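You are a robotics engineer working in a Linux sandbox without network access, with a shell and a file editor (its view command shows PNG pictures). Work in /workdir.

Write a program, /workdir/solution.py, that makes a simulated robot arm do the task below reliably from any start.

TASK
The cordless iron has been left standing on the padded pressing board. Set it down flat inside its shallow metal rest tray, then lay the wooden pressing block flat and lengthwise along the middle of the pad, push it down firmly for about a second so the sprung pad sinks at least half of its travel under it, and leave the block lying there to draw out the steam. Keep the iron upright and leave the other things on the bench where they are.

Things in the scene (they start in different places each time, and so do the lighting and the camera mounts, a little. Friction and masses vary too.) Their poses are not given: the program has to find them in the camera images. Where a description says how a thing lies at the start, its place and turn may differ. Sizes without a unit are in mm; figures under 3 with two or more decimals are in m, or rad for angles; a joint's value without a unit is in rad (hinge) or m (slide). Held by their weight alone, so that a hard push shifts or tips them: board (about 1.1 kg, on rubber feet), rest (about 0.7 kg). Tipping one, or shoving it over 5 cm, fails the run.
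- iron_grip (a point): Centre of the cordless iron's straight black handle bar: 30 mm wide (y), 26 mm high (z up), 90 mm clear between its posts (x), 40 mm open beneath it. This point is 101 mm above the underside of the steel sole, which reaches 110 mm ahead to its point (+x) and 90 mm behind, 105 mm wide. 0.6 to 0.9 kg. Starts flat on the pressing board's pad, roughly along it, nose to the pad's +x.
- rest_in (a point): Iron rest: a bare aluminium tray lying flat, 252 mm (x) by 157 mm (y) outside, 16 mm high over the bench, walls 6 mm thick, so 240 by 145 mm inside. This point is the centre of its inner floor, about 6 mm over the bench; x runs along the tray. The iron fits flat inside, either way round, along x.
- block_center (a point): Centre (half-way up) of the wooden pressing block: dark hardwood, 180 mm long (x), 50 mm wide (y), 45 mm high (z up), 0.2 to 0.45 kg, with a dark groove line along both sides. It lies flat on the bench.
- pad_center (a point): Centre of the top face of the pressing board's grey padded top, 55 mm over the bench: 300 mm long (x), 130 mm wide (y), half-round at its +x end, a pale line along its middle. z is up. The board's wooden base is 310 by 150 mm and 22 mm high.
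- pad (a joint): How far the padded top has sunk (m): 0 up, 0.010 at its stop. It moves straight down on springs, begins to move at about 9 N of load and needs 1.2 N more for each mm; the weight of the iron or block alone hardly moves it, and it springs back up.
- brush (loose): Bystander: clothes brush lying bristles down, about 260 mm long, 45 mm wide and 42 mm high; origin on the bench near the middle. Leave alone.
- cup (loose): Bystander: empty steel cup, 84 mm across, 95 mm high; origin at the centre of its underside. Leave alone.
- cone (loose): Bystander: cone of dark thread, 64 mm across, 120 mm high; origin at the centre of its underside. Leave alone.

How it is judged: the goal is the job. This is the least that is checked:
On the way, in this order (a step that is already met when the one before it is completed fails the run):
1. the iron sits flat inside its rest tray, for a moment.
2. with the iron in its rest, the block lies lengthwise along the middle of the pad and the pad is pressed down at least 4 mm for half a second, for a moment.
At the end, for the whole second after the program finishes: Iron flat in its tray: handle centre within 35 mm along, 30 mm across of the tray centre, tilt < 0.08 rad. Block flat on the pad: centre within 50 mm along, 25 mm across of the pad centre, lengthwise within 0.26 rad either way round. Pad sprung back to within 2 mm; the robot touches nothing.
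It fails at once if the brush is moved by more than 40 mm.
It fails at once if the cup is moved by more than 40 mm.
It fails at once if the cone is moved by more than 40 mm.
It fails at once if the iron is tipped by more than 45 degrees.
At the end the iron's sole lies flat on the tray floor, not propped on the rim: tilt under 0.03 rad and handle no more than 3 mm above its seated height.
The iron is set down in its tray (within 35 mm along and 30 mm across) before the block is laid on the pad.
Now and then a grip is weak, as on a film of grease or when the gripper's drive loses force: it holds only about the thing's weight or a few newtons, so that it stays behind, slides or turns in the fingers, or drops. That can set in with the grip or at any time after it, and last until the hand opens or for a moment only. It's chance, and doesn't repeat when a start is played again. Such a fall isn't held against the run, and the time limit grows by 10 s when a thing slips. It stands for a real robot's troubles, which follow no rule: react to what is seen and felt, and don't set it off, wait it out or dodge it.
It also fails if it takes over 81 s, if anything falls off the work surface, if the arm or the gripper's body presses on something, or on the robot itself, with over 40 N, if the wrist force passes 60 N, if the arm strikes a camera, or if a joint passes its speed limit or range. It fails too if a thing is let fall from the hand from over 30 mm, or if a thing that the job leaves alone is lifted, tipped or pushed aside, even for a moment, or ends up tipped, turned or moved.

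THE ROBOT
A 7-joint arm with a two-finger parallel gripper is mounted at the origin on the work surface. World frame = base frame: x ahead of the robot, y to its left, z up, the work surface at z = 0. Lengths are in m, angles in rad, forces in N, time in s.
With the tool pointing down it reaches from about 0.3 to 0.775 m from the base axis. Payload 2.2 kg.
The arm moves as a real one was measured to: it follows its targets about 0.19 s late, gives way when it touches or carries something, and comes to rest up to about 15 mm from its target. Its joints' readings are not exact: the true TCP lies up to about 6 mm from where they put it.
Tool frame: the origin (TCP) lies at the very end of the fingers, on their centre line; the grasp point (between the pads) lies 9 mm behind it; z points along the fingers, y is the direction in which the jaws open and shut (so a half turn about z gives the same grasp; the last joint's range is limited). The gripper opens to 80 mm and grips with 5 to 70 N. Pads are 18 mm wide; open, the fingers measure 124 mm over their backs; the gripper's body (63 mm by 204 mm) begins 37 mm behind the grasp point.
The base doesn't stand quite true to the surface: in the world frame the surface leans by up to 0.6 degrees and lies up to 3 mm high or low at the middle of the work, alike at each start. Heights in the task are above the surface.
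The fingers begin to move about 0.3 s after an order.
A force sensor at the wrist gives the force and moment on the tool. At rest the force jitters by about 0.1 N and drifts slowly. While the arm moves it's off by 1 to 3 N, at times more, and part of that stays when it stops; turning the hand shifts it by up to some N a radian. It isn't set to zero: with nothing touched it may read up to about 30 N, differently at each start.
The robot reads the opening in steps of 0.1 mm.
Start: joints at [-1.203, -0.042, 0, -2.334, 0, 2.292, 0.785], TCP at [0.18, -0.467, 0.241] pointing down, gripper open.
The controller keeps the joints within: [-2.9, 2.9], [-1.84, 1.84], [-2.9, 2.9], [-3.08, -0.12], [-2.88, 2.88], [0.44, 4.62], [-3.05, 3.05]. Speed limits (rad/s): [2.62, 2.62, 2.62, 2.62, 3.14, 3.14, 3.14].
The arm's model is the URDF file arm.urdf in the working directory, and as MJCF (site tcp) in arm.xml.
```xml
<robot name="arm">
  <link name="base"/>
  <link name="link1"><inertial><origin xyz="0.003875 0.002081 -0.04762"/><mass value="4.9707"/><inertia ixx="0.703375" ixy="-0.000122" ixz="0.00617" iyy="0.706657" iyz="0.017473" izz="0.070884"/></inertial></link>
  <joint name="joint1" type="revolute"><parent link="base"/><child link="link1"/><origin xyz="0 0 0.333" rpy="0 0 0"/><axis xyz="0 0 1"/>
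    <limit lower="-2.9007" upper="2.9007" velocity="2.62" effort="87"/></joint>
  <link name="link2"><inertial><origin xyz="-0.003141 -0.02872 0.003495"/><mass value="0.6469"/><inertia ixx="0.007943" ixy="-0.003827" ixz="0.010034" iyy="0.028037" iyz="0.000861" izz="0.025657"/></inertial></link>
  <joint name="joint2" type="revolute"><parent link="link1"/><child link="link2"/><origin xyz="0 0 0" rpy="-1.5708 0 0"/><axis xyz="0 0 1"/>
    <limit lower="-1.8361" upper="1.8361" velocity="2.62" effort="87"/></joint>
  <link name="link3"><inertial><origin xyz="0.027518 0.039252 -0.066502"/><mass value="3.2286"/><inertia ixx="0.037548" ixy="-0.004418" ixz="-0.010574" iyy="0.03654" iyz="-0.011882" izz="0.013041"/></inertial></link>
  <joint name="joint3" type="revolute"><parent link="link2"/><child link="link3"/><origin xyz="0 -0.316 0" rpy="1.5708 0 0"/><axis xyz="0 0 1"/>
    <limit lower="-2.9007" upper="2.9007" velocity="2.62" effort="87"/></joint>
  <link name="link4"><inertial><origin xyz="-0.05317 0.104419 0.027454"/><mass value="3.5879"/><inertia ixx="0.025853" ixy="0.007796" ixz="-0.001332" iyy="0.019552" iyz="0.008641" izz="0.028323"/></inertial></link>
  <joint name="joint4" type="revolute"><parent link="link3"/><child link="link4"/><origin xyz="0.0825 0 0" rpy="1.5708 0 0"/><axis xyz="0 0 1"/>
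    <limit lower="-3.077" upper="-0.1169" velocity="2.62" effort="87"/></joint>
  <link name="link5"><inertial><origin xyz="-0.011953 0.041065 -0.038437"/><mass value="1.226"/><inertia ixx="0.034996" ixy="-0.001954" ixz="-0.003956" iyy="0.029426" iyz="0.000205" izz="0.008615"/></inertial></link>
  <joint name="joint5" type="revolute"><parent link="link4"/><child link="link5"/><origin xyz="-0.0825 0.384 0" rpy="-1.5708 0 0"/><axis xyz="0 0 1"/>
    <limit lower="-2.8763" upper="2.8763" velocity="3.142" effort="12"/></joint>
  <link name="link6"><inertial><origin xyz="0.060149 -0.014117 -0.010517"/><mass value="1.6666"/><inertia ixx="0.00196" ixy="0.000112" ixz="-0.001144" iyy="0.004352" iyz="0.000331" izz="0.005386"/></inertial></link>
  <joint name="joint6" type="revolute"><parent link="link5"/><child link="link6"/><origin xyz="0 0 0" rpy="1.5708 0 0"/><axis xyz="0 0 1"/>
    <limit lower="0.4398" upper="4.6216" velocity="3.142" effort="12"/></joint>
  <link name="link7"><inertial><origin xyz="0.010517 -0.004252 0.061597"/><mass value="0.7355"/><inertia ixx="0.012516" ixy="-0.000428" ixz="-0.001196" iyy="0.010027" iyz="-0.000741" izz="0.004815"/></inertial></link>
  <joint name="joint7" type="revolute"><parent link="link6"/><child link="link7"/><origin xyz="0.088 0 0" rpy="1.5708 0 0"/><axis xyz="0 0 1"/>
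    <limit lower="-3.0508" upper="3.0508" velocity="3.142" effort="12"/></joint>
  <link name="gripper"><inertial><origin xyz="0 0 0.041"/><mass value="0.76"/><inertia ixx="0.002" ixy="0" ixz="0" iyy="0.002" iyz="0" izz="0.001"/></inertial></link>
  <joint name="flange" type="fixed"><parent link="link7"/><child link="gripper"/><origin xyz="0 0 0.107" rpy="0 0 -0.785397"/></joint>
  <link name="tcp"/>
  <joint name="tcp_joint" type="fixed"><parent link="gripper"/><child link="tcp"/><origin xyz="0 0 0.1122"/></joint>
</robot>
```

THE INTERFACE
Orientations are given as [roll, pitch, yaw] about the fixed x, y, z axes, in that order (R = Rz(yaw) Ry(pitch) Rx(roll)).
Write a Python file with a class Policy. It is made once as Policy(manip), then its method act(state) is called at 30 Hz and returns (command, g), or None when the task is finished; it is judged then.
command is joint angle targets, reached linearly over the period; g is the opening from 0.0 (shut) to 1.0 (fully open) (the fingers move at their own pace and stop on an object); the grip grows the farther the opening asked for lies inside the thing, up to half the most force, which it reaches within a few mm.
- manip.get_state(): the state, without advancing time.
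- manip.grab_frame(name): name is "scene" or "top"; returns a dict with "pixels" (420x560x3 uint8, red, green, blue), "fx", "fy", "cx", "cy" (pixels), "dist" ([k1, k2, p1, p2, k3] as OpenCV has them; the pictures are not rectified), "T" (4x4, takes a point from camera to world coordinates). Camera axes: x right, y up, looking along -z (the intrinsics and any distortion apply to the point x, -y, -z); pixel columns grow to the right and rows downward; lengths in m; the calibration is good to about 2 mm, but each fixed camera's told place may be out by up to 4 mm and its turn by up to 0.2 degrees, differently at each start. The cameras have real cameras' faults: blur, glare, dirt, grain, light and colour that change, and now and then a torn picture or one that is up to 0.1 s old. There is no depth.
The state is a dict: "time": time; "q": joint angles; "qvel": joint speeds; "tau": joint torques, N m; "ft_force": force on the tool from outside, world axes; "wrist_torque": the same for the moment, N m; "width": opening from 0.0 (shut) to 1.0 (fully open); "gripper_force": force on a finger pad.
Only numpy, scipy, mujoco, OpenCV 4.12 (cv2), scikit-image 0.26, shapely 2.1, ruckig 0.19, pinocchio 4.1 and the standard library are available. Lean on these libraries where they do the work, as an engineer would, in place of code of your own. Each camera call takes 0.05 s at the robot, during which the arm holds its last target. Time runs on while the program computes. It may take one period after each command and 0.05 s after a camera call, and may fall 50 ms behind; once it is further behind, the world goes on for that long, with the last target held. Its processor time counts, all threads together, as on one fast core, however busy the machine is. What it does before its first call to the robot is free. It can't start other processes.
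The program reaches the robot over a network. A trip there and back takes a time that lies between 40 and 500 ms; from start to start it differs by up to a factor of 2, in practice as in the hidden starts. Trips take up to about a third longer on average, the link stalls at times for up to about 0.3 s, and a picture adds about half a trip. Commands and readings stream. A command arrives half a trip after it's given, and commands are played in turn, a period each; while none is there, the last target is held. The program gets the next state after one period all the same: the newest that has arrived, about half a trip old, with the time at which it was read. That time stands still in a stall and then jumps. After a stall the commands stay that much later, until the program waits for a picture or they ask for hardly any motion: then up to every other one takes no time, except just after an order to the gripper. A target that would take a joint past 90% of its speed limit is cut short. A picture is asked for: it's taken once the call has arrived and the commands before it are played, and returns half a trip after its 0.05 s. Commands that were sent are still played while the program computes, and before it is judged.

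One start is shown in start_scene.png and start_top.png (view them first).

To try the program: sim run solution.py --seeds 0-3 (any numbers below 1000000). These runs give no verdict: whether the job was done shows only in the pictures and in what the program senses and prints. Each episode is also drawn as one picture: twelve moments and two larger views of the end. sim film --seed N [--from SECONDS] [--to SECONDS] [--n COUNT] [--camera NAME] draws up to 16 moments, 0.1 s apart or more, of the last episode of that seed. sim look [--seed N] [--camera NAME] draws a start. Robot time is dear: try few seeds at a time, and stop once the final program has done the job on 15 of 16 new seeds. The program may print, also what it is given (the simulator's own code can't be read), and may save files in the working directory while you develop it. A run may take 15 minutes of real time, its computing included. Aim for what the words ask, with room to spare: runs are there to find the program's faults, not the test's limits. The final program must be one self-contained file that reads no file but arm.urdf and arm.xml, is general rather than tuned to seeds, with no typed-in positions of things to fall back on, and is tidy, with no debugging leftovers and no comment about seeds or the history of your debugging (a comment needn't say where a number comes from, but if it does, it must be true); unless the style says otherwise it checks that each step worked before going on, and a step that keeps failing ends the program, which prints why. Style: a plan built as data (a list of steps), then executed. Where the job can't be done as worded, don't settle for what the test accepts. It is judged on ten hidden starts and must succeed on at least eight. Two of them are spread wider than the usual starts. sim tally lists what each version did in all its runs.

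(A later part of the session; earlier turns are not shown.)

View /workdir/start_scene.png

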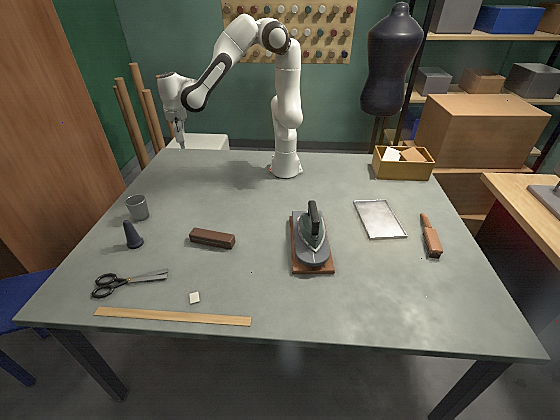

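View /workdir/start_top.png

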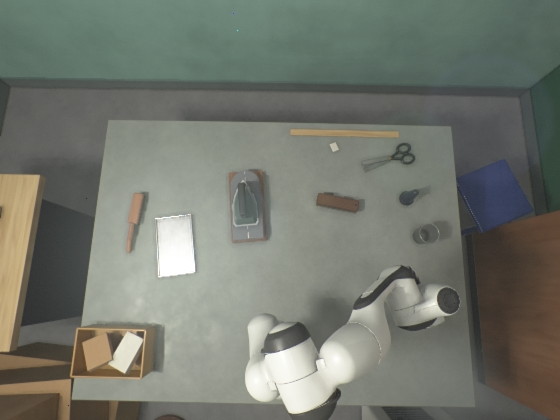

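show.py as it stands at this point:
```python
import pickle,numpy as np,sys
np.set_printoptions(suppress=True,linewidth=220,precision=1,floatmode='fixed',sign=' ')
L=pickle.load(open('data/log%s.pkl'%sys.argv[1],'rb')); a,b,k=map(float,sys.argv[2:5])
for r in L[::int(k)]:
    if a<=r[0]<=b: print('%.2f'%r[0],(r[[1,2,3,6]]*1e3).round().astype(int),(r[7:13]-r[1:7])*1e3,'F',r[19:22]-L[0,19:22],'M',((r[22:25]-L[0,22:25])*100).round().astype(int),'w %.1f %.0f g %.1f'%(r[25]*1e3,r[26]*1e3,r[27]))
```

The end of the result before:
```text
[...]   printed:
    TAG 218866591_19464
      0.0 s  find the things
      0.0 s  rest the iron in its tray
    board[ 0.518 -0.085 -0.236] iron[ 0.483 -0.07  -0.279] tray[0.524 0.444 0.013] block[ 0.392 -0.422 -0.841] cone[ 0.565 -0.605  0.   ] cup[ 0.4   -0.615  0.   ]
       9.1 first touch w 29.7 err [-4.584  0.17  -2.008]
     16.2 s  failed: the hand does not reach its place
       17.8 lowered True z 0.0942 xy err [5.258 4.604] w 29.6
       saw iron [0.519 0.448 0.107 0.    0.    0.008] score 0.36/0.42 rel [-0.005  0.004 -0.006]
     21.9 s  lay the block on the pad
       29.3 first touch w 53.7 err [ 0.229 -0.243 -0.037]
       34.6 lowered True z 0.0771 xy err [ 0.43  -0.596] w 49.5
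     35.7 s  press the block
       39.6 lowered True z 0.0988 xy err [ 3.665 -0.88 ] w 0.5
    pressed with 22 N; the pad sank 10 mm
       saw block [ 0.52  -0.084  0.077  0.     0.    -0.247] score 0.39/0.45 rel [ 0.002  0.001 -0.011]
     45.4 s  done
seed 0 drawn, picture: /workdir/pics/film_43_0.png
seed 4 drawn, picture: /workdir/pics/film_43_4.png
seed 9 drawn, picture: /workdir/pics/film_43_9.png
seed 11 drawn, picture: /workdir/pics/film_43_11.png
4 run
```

```bash
cd /workdir; python3 show.py 218866591_19464 4 18 4;  python3 show.py 218866645_19458 39 44 4
```

```text
4.01 [ 483  -70  189 -279] [ -5.6   4.4  -1.5  -3.3  21.7 -12.5] F [ 1.1  0.3 -1.0] M [-5  6 12] w 80.0 80 g 0.0
4.14 [ 483  -70  189 -279] [ -5.6   4.4  -8.5  -3.8  26.0 -12.5] F [ 0.6  0.0 -0.5] M [-5  3  8] w 80.0 80 g 0.0
4.28 [ 483  -70  189 -279] [ -5.2   4.3 -10.3  -3.7  25.8 -12.5] F [ 0.8  0.2 -0.2] M [-5  4 11] w 80.0 80 g 0.0
4.41 [ 483  -70  189 -279] [ -4.0   3.6  -9.9  -2.8  20.2 -11.7] F [ 0.9  0.1  0.2] M [-3  3 11] w 80.0 80 g 0.0
4.55 [ 483  -70  189 -279] [-1.3  1.6 -8.4 -1.0  8.2 -3.4] F [ 0.5  0.3 -0.2] M [-5  6 11] w 80.0 80 g 0.0
4.67 [ 483  -70  189 -279] [ 2.4 -0.0 -4.1  0.7 -4.9  3.2] F [ 0.6 -0.1 -0.4] M [-5  6  9] w 80.0 80 g 0.0
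4.81 [ 483  -70  189 -279] [  6.2  -1.2   2.8   2.6 -20.0   7.0] F [ 0.8  0.4  0.3] M [-4  5 11] w 80.0 80 g 0.0
4.94 [ 483  -70  189 -279] [  7.8  -1.7   7.4   3.7 -29.4   8.1] F [ 0.9  0.1  0.2] M [-4 10 10] w 80.0 80 g 0.0
5.08 [ 483  -70  189 -279] [  7.6  -1.7   8.1   3.7 -29.5   8.0] F [ 0.5 -0.1  0.4] M [-4  7 11] w 80.0 80 g 0.0
5.21 [ 483  -70  189 -279] [  4.2  -1.3   6.1   2.1 -16.6   8.0] F [ 0.8  0.3  0.1] M [-3  7 11] w 80.0 80 g 0.0
5.34 [ 483  -70  189 -279] [-1.2 -0.5  2.1  0.1 -0.6  7.9] F [ 0.7  0.3  0.2] M [-6  7 10] w 80.0 80 g 0.0
5.48 [ 483  -70  189 -279] [-5.9  0.2 -1.7 -1.4 11.4  7.9] F [ 1.0  0.2 -0.1] M [-5  6 10] w 80.0 80 g 0.0
5.62 [ 483  -70  189 -279] [-8.1  0.5 -3.9 -2.2 17.2  4.8] F [ 0.7  0.2  0.0] M [-4  4 10] w 80.0 80 g 0.0
5.74 [ 483  -70  189 -279] [-8.5  0.5 -5.0 -2.6 19.5  2.1] F [ 1.0 -0.3  0.2] M [-6  2 11] w 80.0 80 g 0.0
5.88 [ 483  -70  189 -279] [-7.7  0.4 -4.0 -2.4 18.0  0.0] F [ 1.0 -0.3 -0.1] M [-5  7 11] w 80.0 80 g 0.0
6.01 [ 483  -70  184 -279] [-3.9 -0.1  3.5 -1.3  9.8 -0.9] F [ 0.8  0.2 -0.3] M [-6  5 10] w 80.0 80 g 0.0
6.14 [ 483  -70  175 -279] [ 1.0 -0.8 16.8  0.1 -0.8 -1.2] F [ 0.8  0.1  0.3] M [-5  8 11] w 80.0 80 g 0.0
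6.28 [ 483  -70  163 -279] [  4.9  -1.4  29.8   1.7 -12.5  -1.2] F [ 0.9 -0.0  0.9] M [-5  3 11] w 80.0 80 g 0.0
6.41 [ 483  -70  153 -279] [  5.4  -1.5  34.7   1.5 -11.0  -1.2] F [ 1.1  0.1  1.0] M [-5  4 11] w 80.0 80 g 0.0
6.55 [ 483  -70  146 -279] [ 2.6 -1.1 26.5  0.2 -1.3 -1.2] F [ 0.7  0.5  0.2] M [-5  7 12] w 80.0 80 g 0.0
6.67 [ 483  -70  144 -279] [ 0.5 -0.8 14.3 -0.5  4.1 -1.2] F [ 0.7  0.1 -0.5] M [-5  7 11] w 80.0 80 g 0.0
6.82 [ 483  -70  144 -279] [-0.0 -0.7  2.7 -0.9  7.4 -1.2] F [ 0.8  1.0 -0.7] M [-4  6 11] w 80.0 80 g 0.0
6.95 [ 483  -70  144 -279] [ 0.1 -0.7 -2.5 -1.1  8.8 -1.2] F [ 1.1  0.3 -0.3] M [-5  5 12] w 80.0 80 g 0.0
7.08 [ 483  -70  144 -279] [ 0.4 -0.7 -3.2 -0.9  7.7 -1.2] F [ 0.9  0.4  0.4] M [-5  5 11] w 80.0 80 g 0.0
7.21 [ 483  -70  144 -279] [ 1.2 -0.8 -2.9 -0.4  4.1 -1.2] F [ 0.6  0.2  0.3] M [-4  5 10] w 80.0 80 g 0.0
7.35 [ 483  -70  144 -279] [ 2.3 -1.0 -2.4  0.3 -1.3 -1.2] F [ 0.7  0.3 -0.1] M [-5  5 13] w 80.0 80 g 0.0
7.47 [ 483  -70  144 -279] [ 3.3 -1.2 -1.4  0.9 -6.1 -1.2] F [ 0.7  0.1 -0.0] M [-3  7 12] w 80.0 80 g 0.0
7.62 [ 483  -70  144 -279] [  4.5  -1.3   1.6   1.7 -12.1  -1.2] F [ 0.6  0.2 -0.0] M [-4  8 12] w 80.0 80 g 0.0
7.74 [ 483  -70  144 -279] [  5.5  -1.5   4.2   2.5 -17.4  -1.2] F [ 0.9  0.2  0.4] M [-6  6 11] w 80.0 80 g 0.0
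7.88 [ 483  -70  144 -279] [  5.6  -1.5   4.9   2.6 -18.7  -1.2] F [ 1.0 -0.1  0.1] M [-4  6 11] w 80.0 80 g 0.0
8.02 [ 483  -70  144 -279] [  4.1  -1.3   3.7   2.2 -15.6  -1.2] F [ 0.7  0.1  0.1] M [-5  8 11] w 80.0 80 g 0.0
8.14 [ 483  -70  144 -279] [  1.7  -0.9   1.9   1.5 -10.5  -1.2] F [ 1.3  0.1 -0.1] M [-4  7 11] w 80.0 80 g 0.0
8.28 [ 483  -70  144 -279] [-1.6 -0.4 -0.3  0.3 -1.4 -1.2] F [ 1.1 -0.5  0.4] M [-3  6 11] w 80.0 0 g 0.0
8.42 [ 483  -70  144 -279] [-4.0 -0.0 -1.7 -0.7  6.3 -1.0] F [ 0.7 -0.0  0.0] M [-3  6 13] w 80.0 0 g 0.0
8.54 [ 483  -70  144 -279] [-4.5  0.1 -2.0 -1.0  8.2 -0.9] F [ 0.7  0.0 -0.1] M [-4  6 10] w 80.0 0 g 0.0
8.68 [ 483  -70  144 -279] [-4.6  0.2 -2.0 -1.1  8.5 -0.8] F [ 0.8  0.1 -0.0] M [-5  4 10] w 73.1 0 g 0.0
8.81 [ 483  -70  144 -279] [-4.6  0.2 -2.0 -1.1  8.6 -0.8] F [ 0.8  0.2  0.1] M [-5  4 11] w 60.3 0 g 0.0
8.94 [ 483  -70  144 -279] [-4.6  0.2 -2.0 -1.1  8.6 -0.8] F [ 0.8  0.1 -0.0] M [-5  5  9] w 47.0 0 g 0.0
9.07 [ 483  -70  144 -279] [-4.6  0.2 -2.0 -1.1  8.6 -0.8] F [ 0.8  0.1 -0.0] M [-4  5 11] w 33.8 0 g 0.0
9.21 [ 483  -70  144 -279] [-4.6  0.2 -2.0 -1.1  8.6 -0.9] F [ 0.8 -0.0  0.1] M [-13   5   7] w 29.6 0 g 35.0
9.34 [ 483  -70  152 -279] [-4.6  0.2 -9.7 -1.1  8.6 -0.9] F [ 0.8  0.2  0.1] M [-12   6   7] w 29.6 0 g 35.0
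9.47 [ 483  -70  170 -279] [ -4.5   0.2 -27.0  -1.3  10.2  -0.8] F [ 0.2  0.2 -7.8] M [-5 16 11] w 29.6 0 g 35.0
9.61 [ 483  -70  174 -279] [ -1.2  -0.2 -22.0  -1.1   8.6  -0.6] F [ 0.8  0.3 -7.7] M [-5  3 12] w 29.6 0 g 35.0
9.74 [ 483  -70  174 -279] [ 2.9 -0.7 -4.8 -0.5  3.8 -0.5] F [ 0.8  0.5 -5.9] M [-6 -2 12] w 29.6 0 g 35.0
9.88 [ 483  -70  174 -279] [ 4.1 -0.9  8.1  0.7 -4.5 -0.5] F [ 0.3 -0.1 -5.0] M [-5  6 11] w 29.6 0 g 35.0
10.01 [ 483  -70  174 -279] [ 3.8 -0.8 10.6  0.7 -5.1 -0.4] F [ 0.8  0.3 -5.8] M [-4  1 10] w 29.6 0 g 35.0
10.14 [ 483  -70  174 -279] [ 2.2 -0.6  9.5  0.1 -0.6 -0.3] F [ 1.5  0.2 -5.8] M [-7 -2 11] w 29.6 0 g 35.0
10.27 [ 483  -70  174 -279] [-1.8  0.0  6.0 -1.1  8.2 -0.3] F [ 1.6 -0.1 -5.7] M [-7  1 10] w 29.6 0 g 35.0
10.42 [ 483  -70  174 -279] [-8.0  0.9 -0.6 -3.2 23.8 -0.3] F [ 0.4  0.5 -6.3] M [-5  5 11] w 29.6 0 g 35.0
10.54 [ 483  -70  174 -279] [-10.9   1.4  -5.9  -4.3  32.1  -0.3] F [ 0.9  0.1 -7.1] M [-4  6 12] w 29.6 0 g 35.0
10.68 [ 483  -70  174 -279] [-9.8  1.3 -8.6 -3.9 28.8 -0.2] F [ 0.9  0.3 -6.6] M [-7 -1 10] w 29.6 0 g 35.0
10.81 [ 483  -70  174 -279] [-6.6  0.9 -7.4 -2.1 16.0 -0.1] F [ 0.3  0.2 -7.0] M [-6  8 12] w 29.6 0 g 35.0
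10.94 [ 483  -70  174 -279] [-0.8  0.1 -3.2 -0.1  0.8  0.1] F [ 1.0  0.0 -6.8] M [-7  5 11] w 29.6 0 g 35.0
11.07 [ 483  -70  174 -279] [  4.8  -0.6   1.4   1.6 -11.2   0.2] F [ 1.2 -0.1 -5.8] M [-7  2 12] w 29.6 0 g 35.0
11.22 [ 483  -70  174 -279] [  7.3  -1.3   3.5   2.3 -16.5   0.1] F [ 1.1  0.0 -6.0] M [-6  3 10] w 29.6 0 g 35.0
11.34 [ 483  -67  174 -277] [  7.1  -4.2   3.5   2.3 -16.6  -1.5] F [ 0.9  0.1 -6.4] M [-6  6 11] w 29.6 0 g 35.0
11.48 [ 484  -58  174 -273] [  5.2 -11.9   2.2   1.9 -13.3  -5.4] F [ 1.0  0.0 -6.1] M [-9  3 11] w 29.6 0 g 35.0
11.61 [ 484  -43  174 -264] [  0.6 -24.3  -1.1   0.7  -4.8 -11.4] F [ 1.0 -0.4 -6.7] M [-14  10  11] w 29.6 0 g 35.0
11.73 [ 486  -20  174 -251] [ -3.3 -40.4  -4.0  -0.3   2.6 -19.5] F [ 0.9 -0.9 -6.7] M [-20  12  10] w 29.6 0 g 35.0
11.88 [ 488   10  174 -233] [ -4.4 -55.8  -4.8  -0.7   4.7 -27.4] F [ 0.7 -1.2 -6.3] M [-22   7  10] w 29.6 0 g 35.0
12.02 [ 490   48  174 -212] [ -4.9 -68.9  -4.6  -0.8   4.2 -34.1] F [ 1.5 -0.5 -5.8] M [-21   1  11] w 29.6 0 g 35.0
12.14 [ 492   91  174 -188] [ -6.4 -82.9  -4.2  -0.7   3.2 -41.8] F [ 1.3 -0.4 -5.5] M [-19  -2  11] w 29.6 0 g 35.0
12.28 [ 495  138  174 -161] [ -9.0 -92.4  -2.5  -0.7   2.4 -47.3] F [ 0.7 -0.7 -6.0] M [-15   5  11] w 29.6 0 g 35.0
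12.42 [ 498  187  174 -133] [-11.3 -95.9  -0.7  -0.2   0.8 -49.4] F [ 0.6 -0.5 -6.3] M [-12   6  14] w 29.6 0 g 35.0
12.55 [ 501  236  174 -105] [-13.1 -98.5   0.3   0.3  -0.4 -50.9] F [-0.2 -0.8 -5.5] M [-11   4  13] w 29.6 0 g 35.0
12.68 [503 283 174 -78] [-14.3 -97.3   0.7   0.6  -1.1 -49.9] F [ 1.0 -0.4 -6.6] M [-5  6 13] w 29.6 0 g 35.0
12.81 [506 326 174 -54] [-15.1 -95.3   0.8   0.3  -1.4 -48.3] F [ 1.2  0.5 -5.9] M [-3  4 13] w 29.6 0 g 35.0
12.94 [508 363 174 -32] [-15.4 -86.5   0.5  -0.1  -1.4 -42.7] F [ 0.5  0.2 -6.1] M [  2   5  13] w 29.6 0 g 35.0
13.07 [510 394 174 -15] [-15.1 -74.4  -0.1  -0.7  -1.1 -35.3] F [ 0.3  0.4 -5.9] M [  5   6  11] w 29.6 0 g 35.0
13.11 [511 417 174  -2] [-15.9 -87.5  -0.3  -0.9  -0.9 -42.7] F [ 0.1  0.3 -5.6] M [  5   5  13] w 29.6 0 g 35.0
13.35 [ 512  432  174    7] [-12.8 -45.4  -2.7  -1.5  -0.7 -18.9] F [ 1.0  2.1 -6.7] M [ 21   4  13] w 29.6 0 g 35.0
13.47 [ 512  440  174   12] [-11.2 -38.4  -4.4  -3.7   1.2 -14.2] F [ 0.7  0.1 -6.8] M [-5  4 13] w 29.6 0 g 35.0
13.62 [ 512  443  174   13] [ -8.4 -25.6  -4.6  -4.7   1.9  -6.7] F [ 0.8  0.6 -6.8] M [-2 -1 14] w 29.6 0 g 35.0
13.74 [ 512  443  174   13] [ -6.9 -13.8  -4.5  -4.3   1.4  -0.3] F [ 1.0  0.9 -6.2] M [  5   1  14] w 29.6 0 g 35.0
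13.88 [ 512  443  162   13] [-6.0 -5.6  6.8 -4.3  1.3  4.0] F [ 1.5  1.2 -6.6] M [  6   4  13] w 29.6 0 g 35.0
14.02 [ 512  443  137   13] [-4.7 -3.4 30.9 -4.3  1.0  4.7] F [ 1.2  0.8 -6.1] M [-3 -1 12] w 29.6 0 g 35.0
14.15 [ 512  443  125   13] [-3.2 -3.7 38.9 -5.8  1.4  3.2] F [ 0.9  0.4 -4.3] M [-3 -3 13] w 29.6 0 g 35.0
14.28 [ 512  443  125   13] [ -3.5  -5.5  20.2 -11.5   7.3   1.6] F [ 0.8  0.8 -5.7] M [-5 -1 14] w 29.6 0 g 35.0
14.41 [ 512  443  125   13] [ -4.4  -7.0  -3.0 -17.3  13.6   1.3] F [ 0.9  0.6 -7.9] M [-2 -1 15] w 29.6 0 g 35.0
14.55 [ 512  443  125   13] [ -5.3  -7.8 -16.4 -21.1  17.9   1.4] F [ 1.1 -0.2 -7.9] M [-1  0 14] w 29.6 0 g 35.0
14.68 [ 512  443  125   13] [ -4.6  -7.1 -16.4 -19.2  15.6   1.4] F [ 0.6  0.3 -6.4] M [-4  2 14] w 29.6 0 g 35.0
14.81 [ 512  443  125   13] [ -0.5  -3.6 -11.5 -10.0   4.7   1.5] F [ 0.7  0.7 -7.2] M [-9  5 14] w 29.6 0 g 35.0
14.95 [ 512  443  125   13] [  6.0   2.0  -0.4   4.7 -12.9   1.5] F [ 1.8  0.6 -6.2] M [-3  2 14] w 29.6 0 g 35.0
15.07 [ 512  443  125   13] [ 10.2   5.7  10.4  16.8 -27.4   1.4] F [ 1.4  0.7 -5.6] M [-5  1 13] w 29.6 0 g 35.0
15.11 [ 512  443  125   13] [ 10.7   6.3  12.7  19.0 -30.0   1.3] F [ 1.5  0.6 -5.5] M [-6  1 13] w 29.6 0 g 35.0
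15.34 [ 512  443  125   13] [  8.4   5.9  14.1  16.9 -27.4   0.4] F [ 1.0  0.8 -6.5] M [-14  12  14] w 29.6 0 g 35.0
15.48 [ 512  443  125   13] [  4.9   3.4   9.5   9.9 -18.9   0.4] F [ 1.0  0.5 -6.3] M [-7  5 12] w 29.6 0 g 35.0
15.61 [ 512  443  125   13] [ 0.9  0.1  4.7  0.4 -7.7  0.3] F [ 1.4  0.8 -6.0] M [-8  7 13] w 29.6 0 g 35.0
15.74 [ 512  443  125   13] [-3.4 -3.4 -0.3 -9.6  4.1  0.6] F [ 1.2  0.0 -6.1] M [-5  3 12] w 29.6 0 g 35.0
15.88 [ 512  443  125   13] [ -7.3  -6.6  -5.0 -18.3  14.5   0.7] F [ 0.8 -0.1 -5.9] M [-4  3 15] w 29.6 0 g 35.0
16.01 [ 512  443  125   13] [ -9.2  -8.1  -8.5 -23.0  20.0   0.7] F [ 1.1  0.3 -6.5] M [-1  2 14] w 29.6 0 g 35.0
16.15 [ 512  443  125   13] [ -9.8  -8.6 -10.7 -25.2  22.6   0.7] F [ 1.2  0.5 -6.7] M [ 1 -1 13] w 29.6 0 g 35.0
16.27 [ 512  443  121   13] [ -8.8  -7.8  -5.5 -23.3  20.4   0.7] F [ 1.0 -0.0 -7.0] M [-4  3 14] w 29.6 0 g 35.0
16.41 [ 512  443  116   13] [ -5.3  -4.7   4.4 -16.2  12.0   0.9] F [ 1.1  0.9 -6.4] M [-1 -1 15] w 29.6 0 g 35.0
16.55 [ 512  443  110   13] [-1.6 -1.5 14.5 -8.6  2.9  0.9] F [ 0.9 -0.2 -6.2] M [-12  11  12] w 29.6 0 g 35.0
16.68 [ 512  443  105   13] [ 1.9  1.5 21.5  1.6 -9.1  1.0] F [ 0.8  0.7 -5.3] M [-2  0 14] w 29.6 0 g 35.0
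16.81 [ 512  443  100   13] [  3.9   3.3  23.0   7.2 -15.7   1.0] F [ 0.7  0.5 -6.1] M [-8  6 14] w 29.6 0 g 35.0
16.94 [ 512  443   94   13] [  4.5   3.9  21.4   8.7 -17.4   0.9] F [ 1.4  0.5 -6.3] M [-9  8 13] w 29.6 0 g 35.0
17.07 [ 512  443   89   13] [  4.5   3.8  19.6   8.2 -16.7   1.0] F [ 0.8  0.1 -6.6] M [-10   9  13] w 29.6 0 g 35.0
17.21 [ 512  443   84   13] [  4.3   3.7  19.1   7.8 -16.2   1.0] F [ 1.0  0.1 -6.5] M [-9  9 13] w 29.6 0 g 35.0
17.34 [ 512  443   78   13] [  4.3   3.7  19.4   8.0 -16.4   1.0] F [ 0.9  0.2 -6.2] M [-9  8 13] w 29.6 0 g 35.0
17.48 [ 512  443   73   13] [  4.8   4.2  21.8   9.0 -17.5   1.0] F [ 0.7 -0.1 -1.8] M [-46  59  19] w 29.6 0 g 35.0
17.60 [ 512  443   68   13] [  4.9   4.3  27.1   9.2 -17.4   0.8] F [ 1.2 -0.2 -0.9] M [-52  51  16] w 29.6 0 g 35.0
17.74 [ 512  443   62   13] [  5.3   4.6  31.9   9.7 -18.1   0.8] F [-0.4 -0.8  3.6] M [-94  80  15] w 29.6 0 g 35.1
17.88 [ 512  443   61   13] [  5.3   4.6  33.2   9.7 -18.0   0.8] F [-0.4 -0.6  5.2] M [-93  78   8] w 29.6 0 g 35.1
39.02 [ 697   -2  106 -208] [-6.1 -1.2  5.0 -1.5 14.2 -1.4] F [ 1.7 -0.6 -0.2] M [  1  -6 -15] w 0.5 0 g 0.0
39.16 [ 697   -2  103 -208] [-4.8 -1.2  7.3 -0.3  8.5 -1.3] F [ 1.5 -0.6  0.0] M [  1  -4 -14] w 0.5 0 g 0.0
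39.29 [ 697   -2   99 -208] [-2.4 -0.8 11.1  1.8 -1.6 -0.7] F [ 1.3 -0.6 -0.2] M [  2  -3 -14] w 0.5 0 g 0.0
39.42 [ 697   -2   96 -208] [-0.2  0.2 14.0  3.2 -8.4  0.7] F [ 1.3 -0.7  0.4] M [  4  -3 -13] w 0.5 0 g 0.0
39.56 [ 697   -2   93 -208] [  1.0   1.0  14.5   3.6 -10.6   1.8] F [ 1.6 -0.9  0.2] M [  1   0 -12] w 0.5 0 g 0.0
39.69 [ 697   -2   89 -208] [ 1.4  1.2 13.9  3.4 -9.6  2.0] F [ 1.7 -0.8  0.4] M [  1  -1 -15] w 0.5 0 g 0.0
39.83 [ 697   -2   86 -208] [ 1.8  1.2 14.7  3.2 -8.5  2.0] F [-1.5 -0.6  5.2] M [ -3  61 -17] w 0.5 0 g 2.8
39.96 [ 697   -2   82 -208] [ 2.6  1.1 19.0  3.4 -9.5  2.0] F [-1.0 -0.7  4.8] M [ -2  55 -14] w 0.5 0 g 2.3
40.09 [ 696   -2   78 -208] [ 2.9  1.1 22.9  3.3 -9.3  2.1] F [-0.5 -0.6  5.8] M [ -3  42 -17] w 0.5 0 g 2.8
40.19 [ 696   -2   74 -208] [ 3.1  1.1 26.3  3.2 -8.6  2.1] F [ 0.4 -0.6  6.5] M [ -5  21 -16] w 0.5 0 g 3.2
40.36 [ 696   -2   70 -208] [ 3.2  1.1 28.2  3.2 -8.4  2.0] F [ 0.2 -0.6  9.0] M [ -5  27 -16] w 0.5 0 g 4.4
40.48 [ 696   -2   66 -208] [ 3.5  1.1 31.0  3.2 -8.6  2.0] F [-0.4 -0.7 10.0] M [ -2  39 -16] w 0.5 0 g 5.1
40.62 [ 695   -2   62 -208] [ 3.7  1.1 34.0  3.2 -8.7  2.0] F [-0.9 -0.5 11.3] M [ -2  53 -16] w 0.5 0 g 5.7
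40.76 [ 695   -2   58 -208] [ 4.1  1.1 36.7  3.3 -9.0  2.0] F [-1.4 -0.4 13.0] M [  0  67 -17] w 0.5 0 g 6.4
40.89 [ 695   -2   54 -208] [ 4.5  1.1 39.3  3.3 -9.2  2.0] F [-2.2 -0.3 14.3] M [  1  80 -15] w 0.5 0 g 7.2
41.02 [ 694   -2   51 -208] [ 5.0  1.0 41.7  3.3 -9.4  2.0] F [-2.8 -0.1 16.0] M [  4  92 -17] w 0.5 0 g 7.9
41.16 [ 693   -2   48 -208] [ 5.6  0.9 43.3  3.4 -9.6  2.0] F [-3.3  0.1 17.5] M [  6 102 -16] w 0.5 0 g 8.7
41.29 [ 693   -2   46 -208] [ 6.4  0.8 44.8  3.4 -9.7  2.0] F [-5.3 -0.1 20.8] M [  5 147 -19] w 0.5 0 g 10.4
41.42 [ 692   -1   45 -208] [ 7.3  0.8 45.6  3.4 -9.5  2.0] F [-4.8 -0.1 22.7] M [  5 136 -17] w 0.5 0 g 11.4
41.56 [ 691   -1   44 -208] [ 8.0  0.7 45.7  3.4 -9.5  2.0] F [-4.5 -0.2 25.8] M [  0 133 -17] w 0.5 0 g 12.9
41.68 [ 690   -1   45 -208] [ 8.8  0.6 44.7  3.4 -9.6  2.1] F [-5.0 -0.3 28.5] M [ -4 143 -16] w 0.5 0 g 14.2
41.82 [ 689   -1   47 -208] [  9.7   0.6  42.8   3.5 -10.0   2.1] F [-5.1 -0.3 27.6] M [ -7 149 -17] w 0.5 0 g 13.9
41.95 [ 688   -1   49 -208] [ 10.7   0.6  41.4   3.9 -12.2   2.1] F [-4.8 -0.5 24.7] M [ -7 138 -17] w 0.5 0 g 12.4
42.09 [ 687   -1   49 -208] [ 11.6   0.6  41.4   4.6 -15.6   2.1] F [-4.1 -0.6 20.7] M [ -7 120 -17] w 0.5 0 g 10.4
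42.23 [ 687   -1   48 -208] [ 12.4   0.6  42.7   5.1 -18.2   2.1] F [-3.3 -0.5 19.8] M [ -6 101 -17] w 0.5 0 g 9.9
42.36 [ 686   -1   47 -208] [ 12.8   0.6  43.8   5.6 -20.6   2.1] F [-2.9 -0.4 19.7] M [ -5  92 -17] w 0.5 0 g 9.8
42.49 [ 686   -1   49 -208] [ 12.5   0.6  41.7   6.1 -23.0   2.1] F [-2.4 -0.5 20.3] M [ -7  87 -17] w 0.5 0 g 10.1
42.62 [ 687   -1   56 -208] [ 11.4   0.7  34.0   6.5 -24.8   2.1] F [-2.2 -0.5 21.2] M [ -6  79 -17] w 0.5 0 g 10.5
42.76 [ 689   -1   70 -208] [  9.5   0.8  20.7   6.6 -25.4   2.1] F [-1.3 -0.6 19.1] M [ -6  61 -16] w 0.5 0 g 9.5
42.88 [ 692   -2   86 -208] [  7.2   0.9   4.3   6.7 -25.8   2.1] F [-1.7 -0.6 16.9] M [ -5  74 -17] w 0.5 0 g 8.5
43.02 [ 694   -2  103 -208] [  5.0   1.1  -7.7   6.7 -25.7   2.1] F [-2.0 -0.7 11.0] M [ -7  77 -17] w 0.5 0 g 5.8
43.15 [ 696   -2  115 -208] [  3.3   1.2 -13.0   6.3 -23.7   2.0] F [ 1.3 -0.8  0.5] M [  3   0 -15] w 0.5 0 g 0.0
43.29 [ 697   -2  121 -208] [  4.1   1.3 -13.7   6.0 -22.1   2.0] F [ 1.3 -0.9 -0.9] M [  3   1 -15] w 0.5 0 g 0.0
43.42 [ 697   -2  122 -208] [  6.4   1.3  -5.9   5.8 -21.1   2.1] F [ 1.2 -0.9 -0.1] M [  0   0 -15] w 0.5 0 g 0.0
43.56 [ 697   -2  128 -208] [  8.4   1.3  -1.8   6.1 -22.2   2.1] F [ 2.0 -0.8  0.4] M [  2  -2 -13] w 0.5 0 g 0.0
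43.69 [ 697   -2  157 -208] [  8.9   1.3 -23.7   6.4 -23.4   2.1] F [ 1.7 -0.6  0.2] M [ -1  -1 -14] w 0.5 0 g 0.0
43.83 [ 697   -2  194 -208] [  8.4   1.3 -57.8   5.8 -20.4   2.0] F [ 1.9 -0.6 -1.3] M [  2   0 -14] w 0.5 0 g 0.0
43.96 [ 697   -2  217 -208] [  8.8   1.3 -65.7   4.9 -16.1   1.7] F [ 2.0 -0.7 -2.3] M [  2   1 -15] w 0.5 0 g 0.0
```

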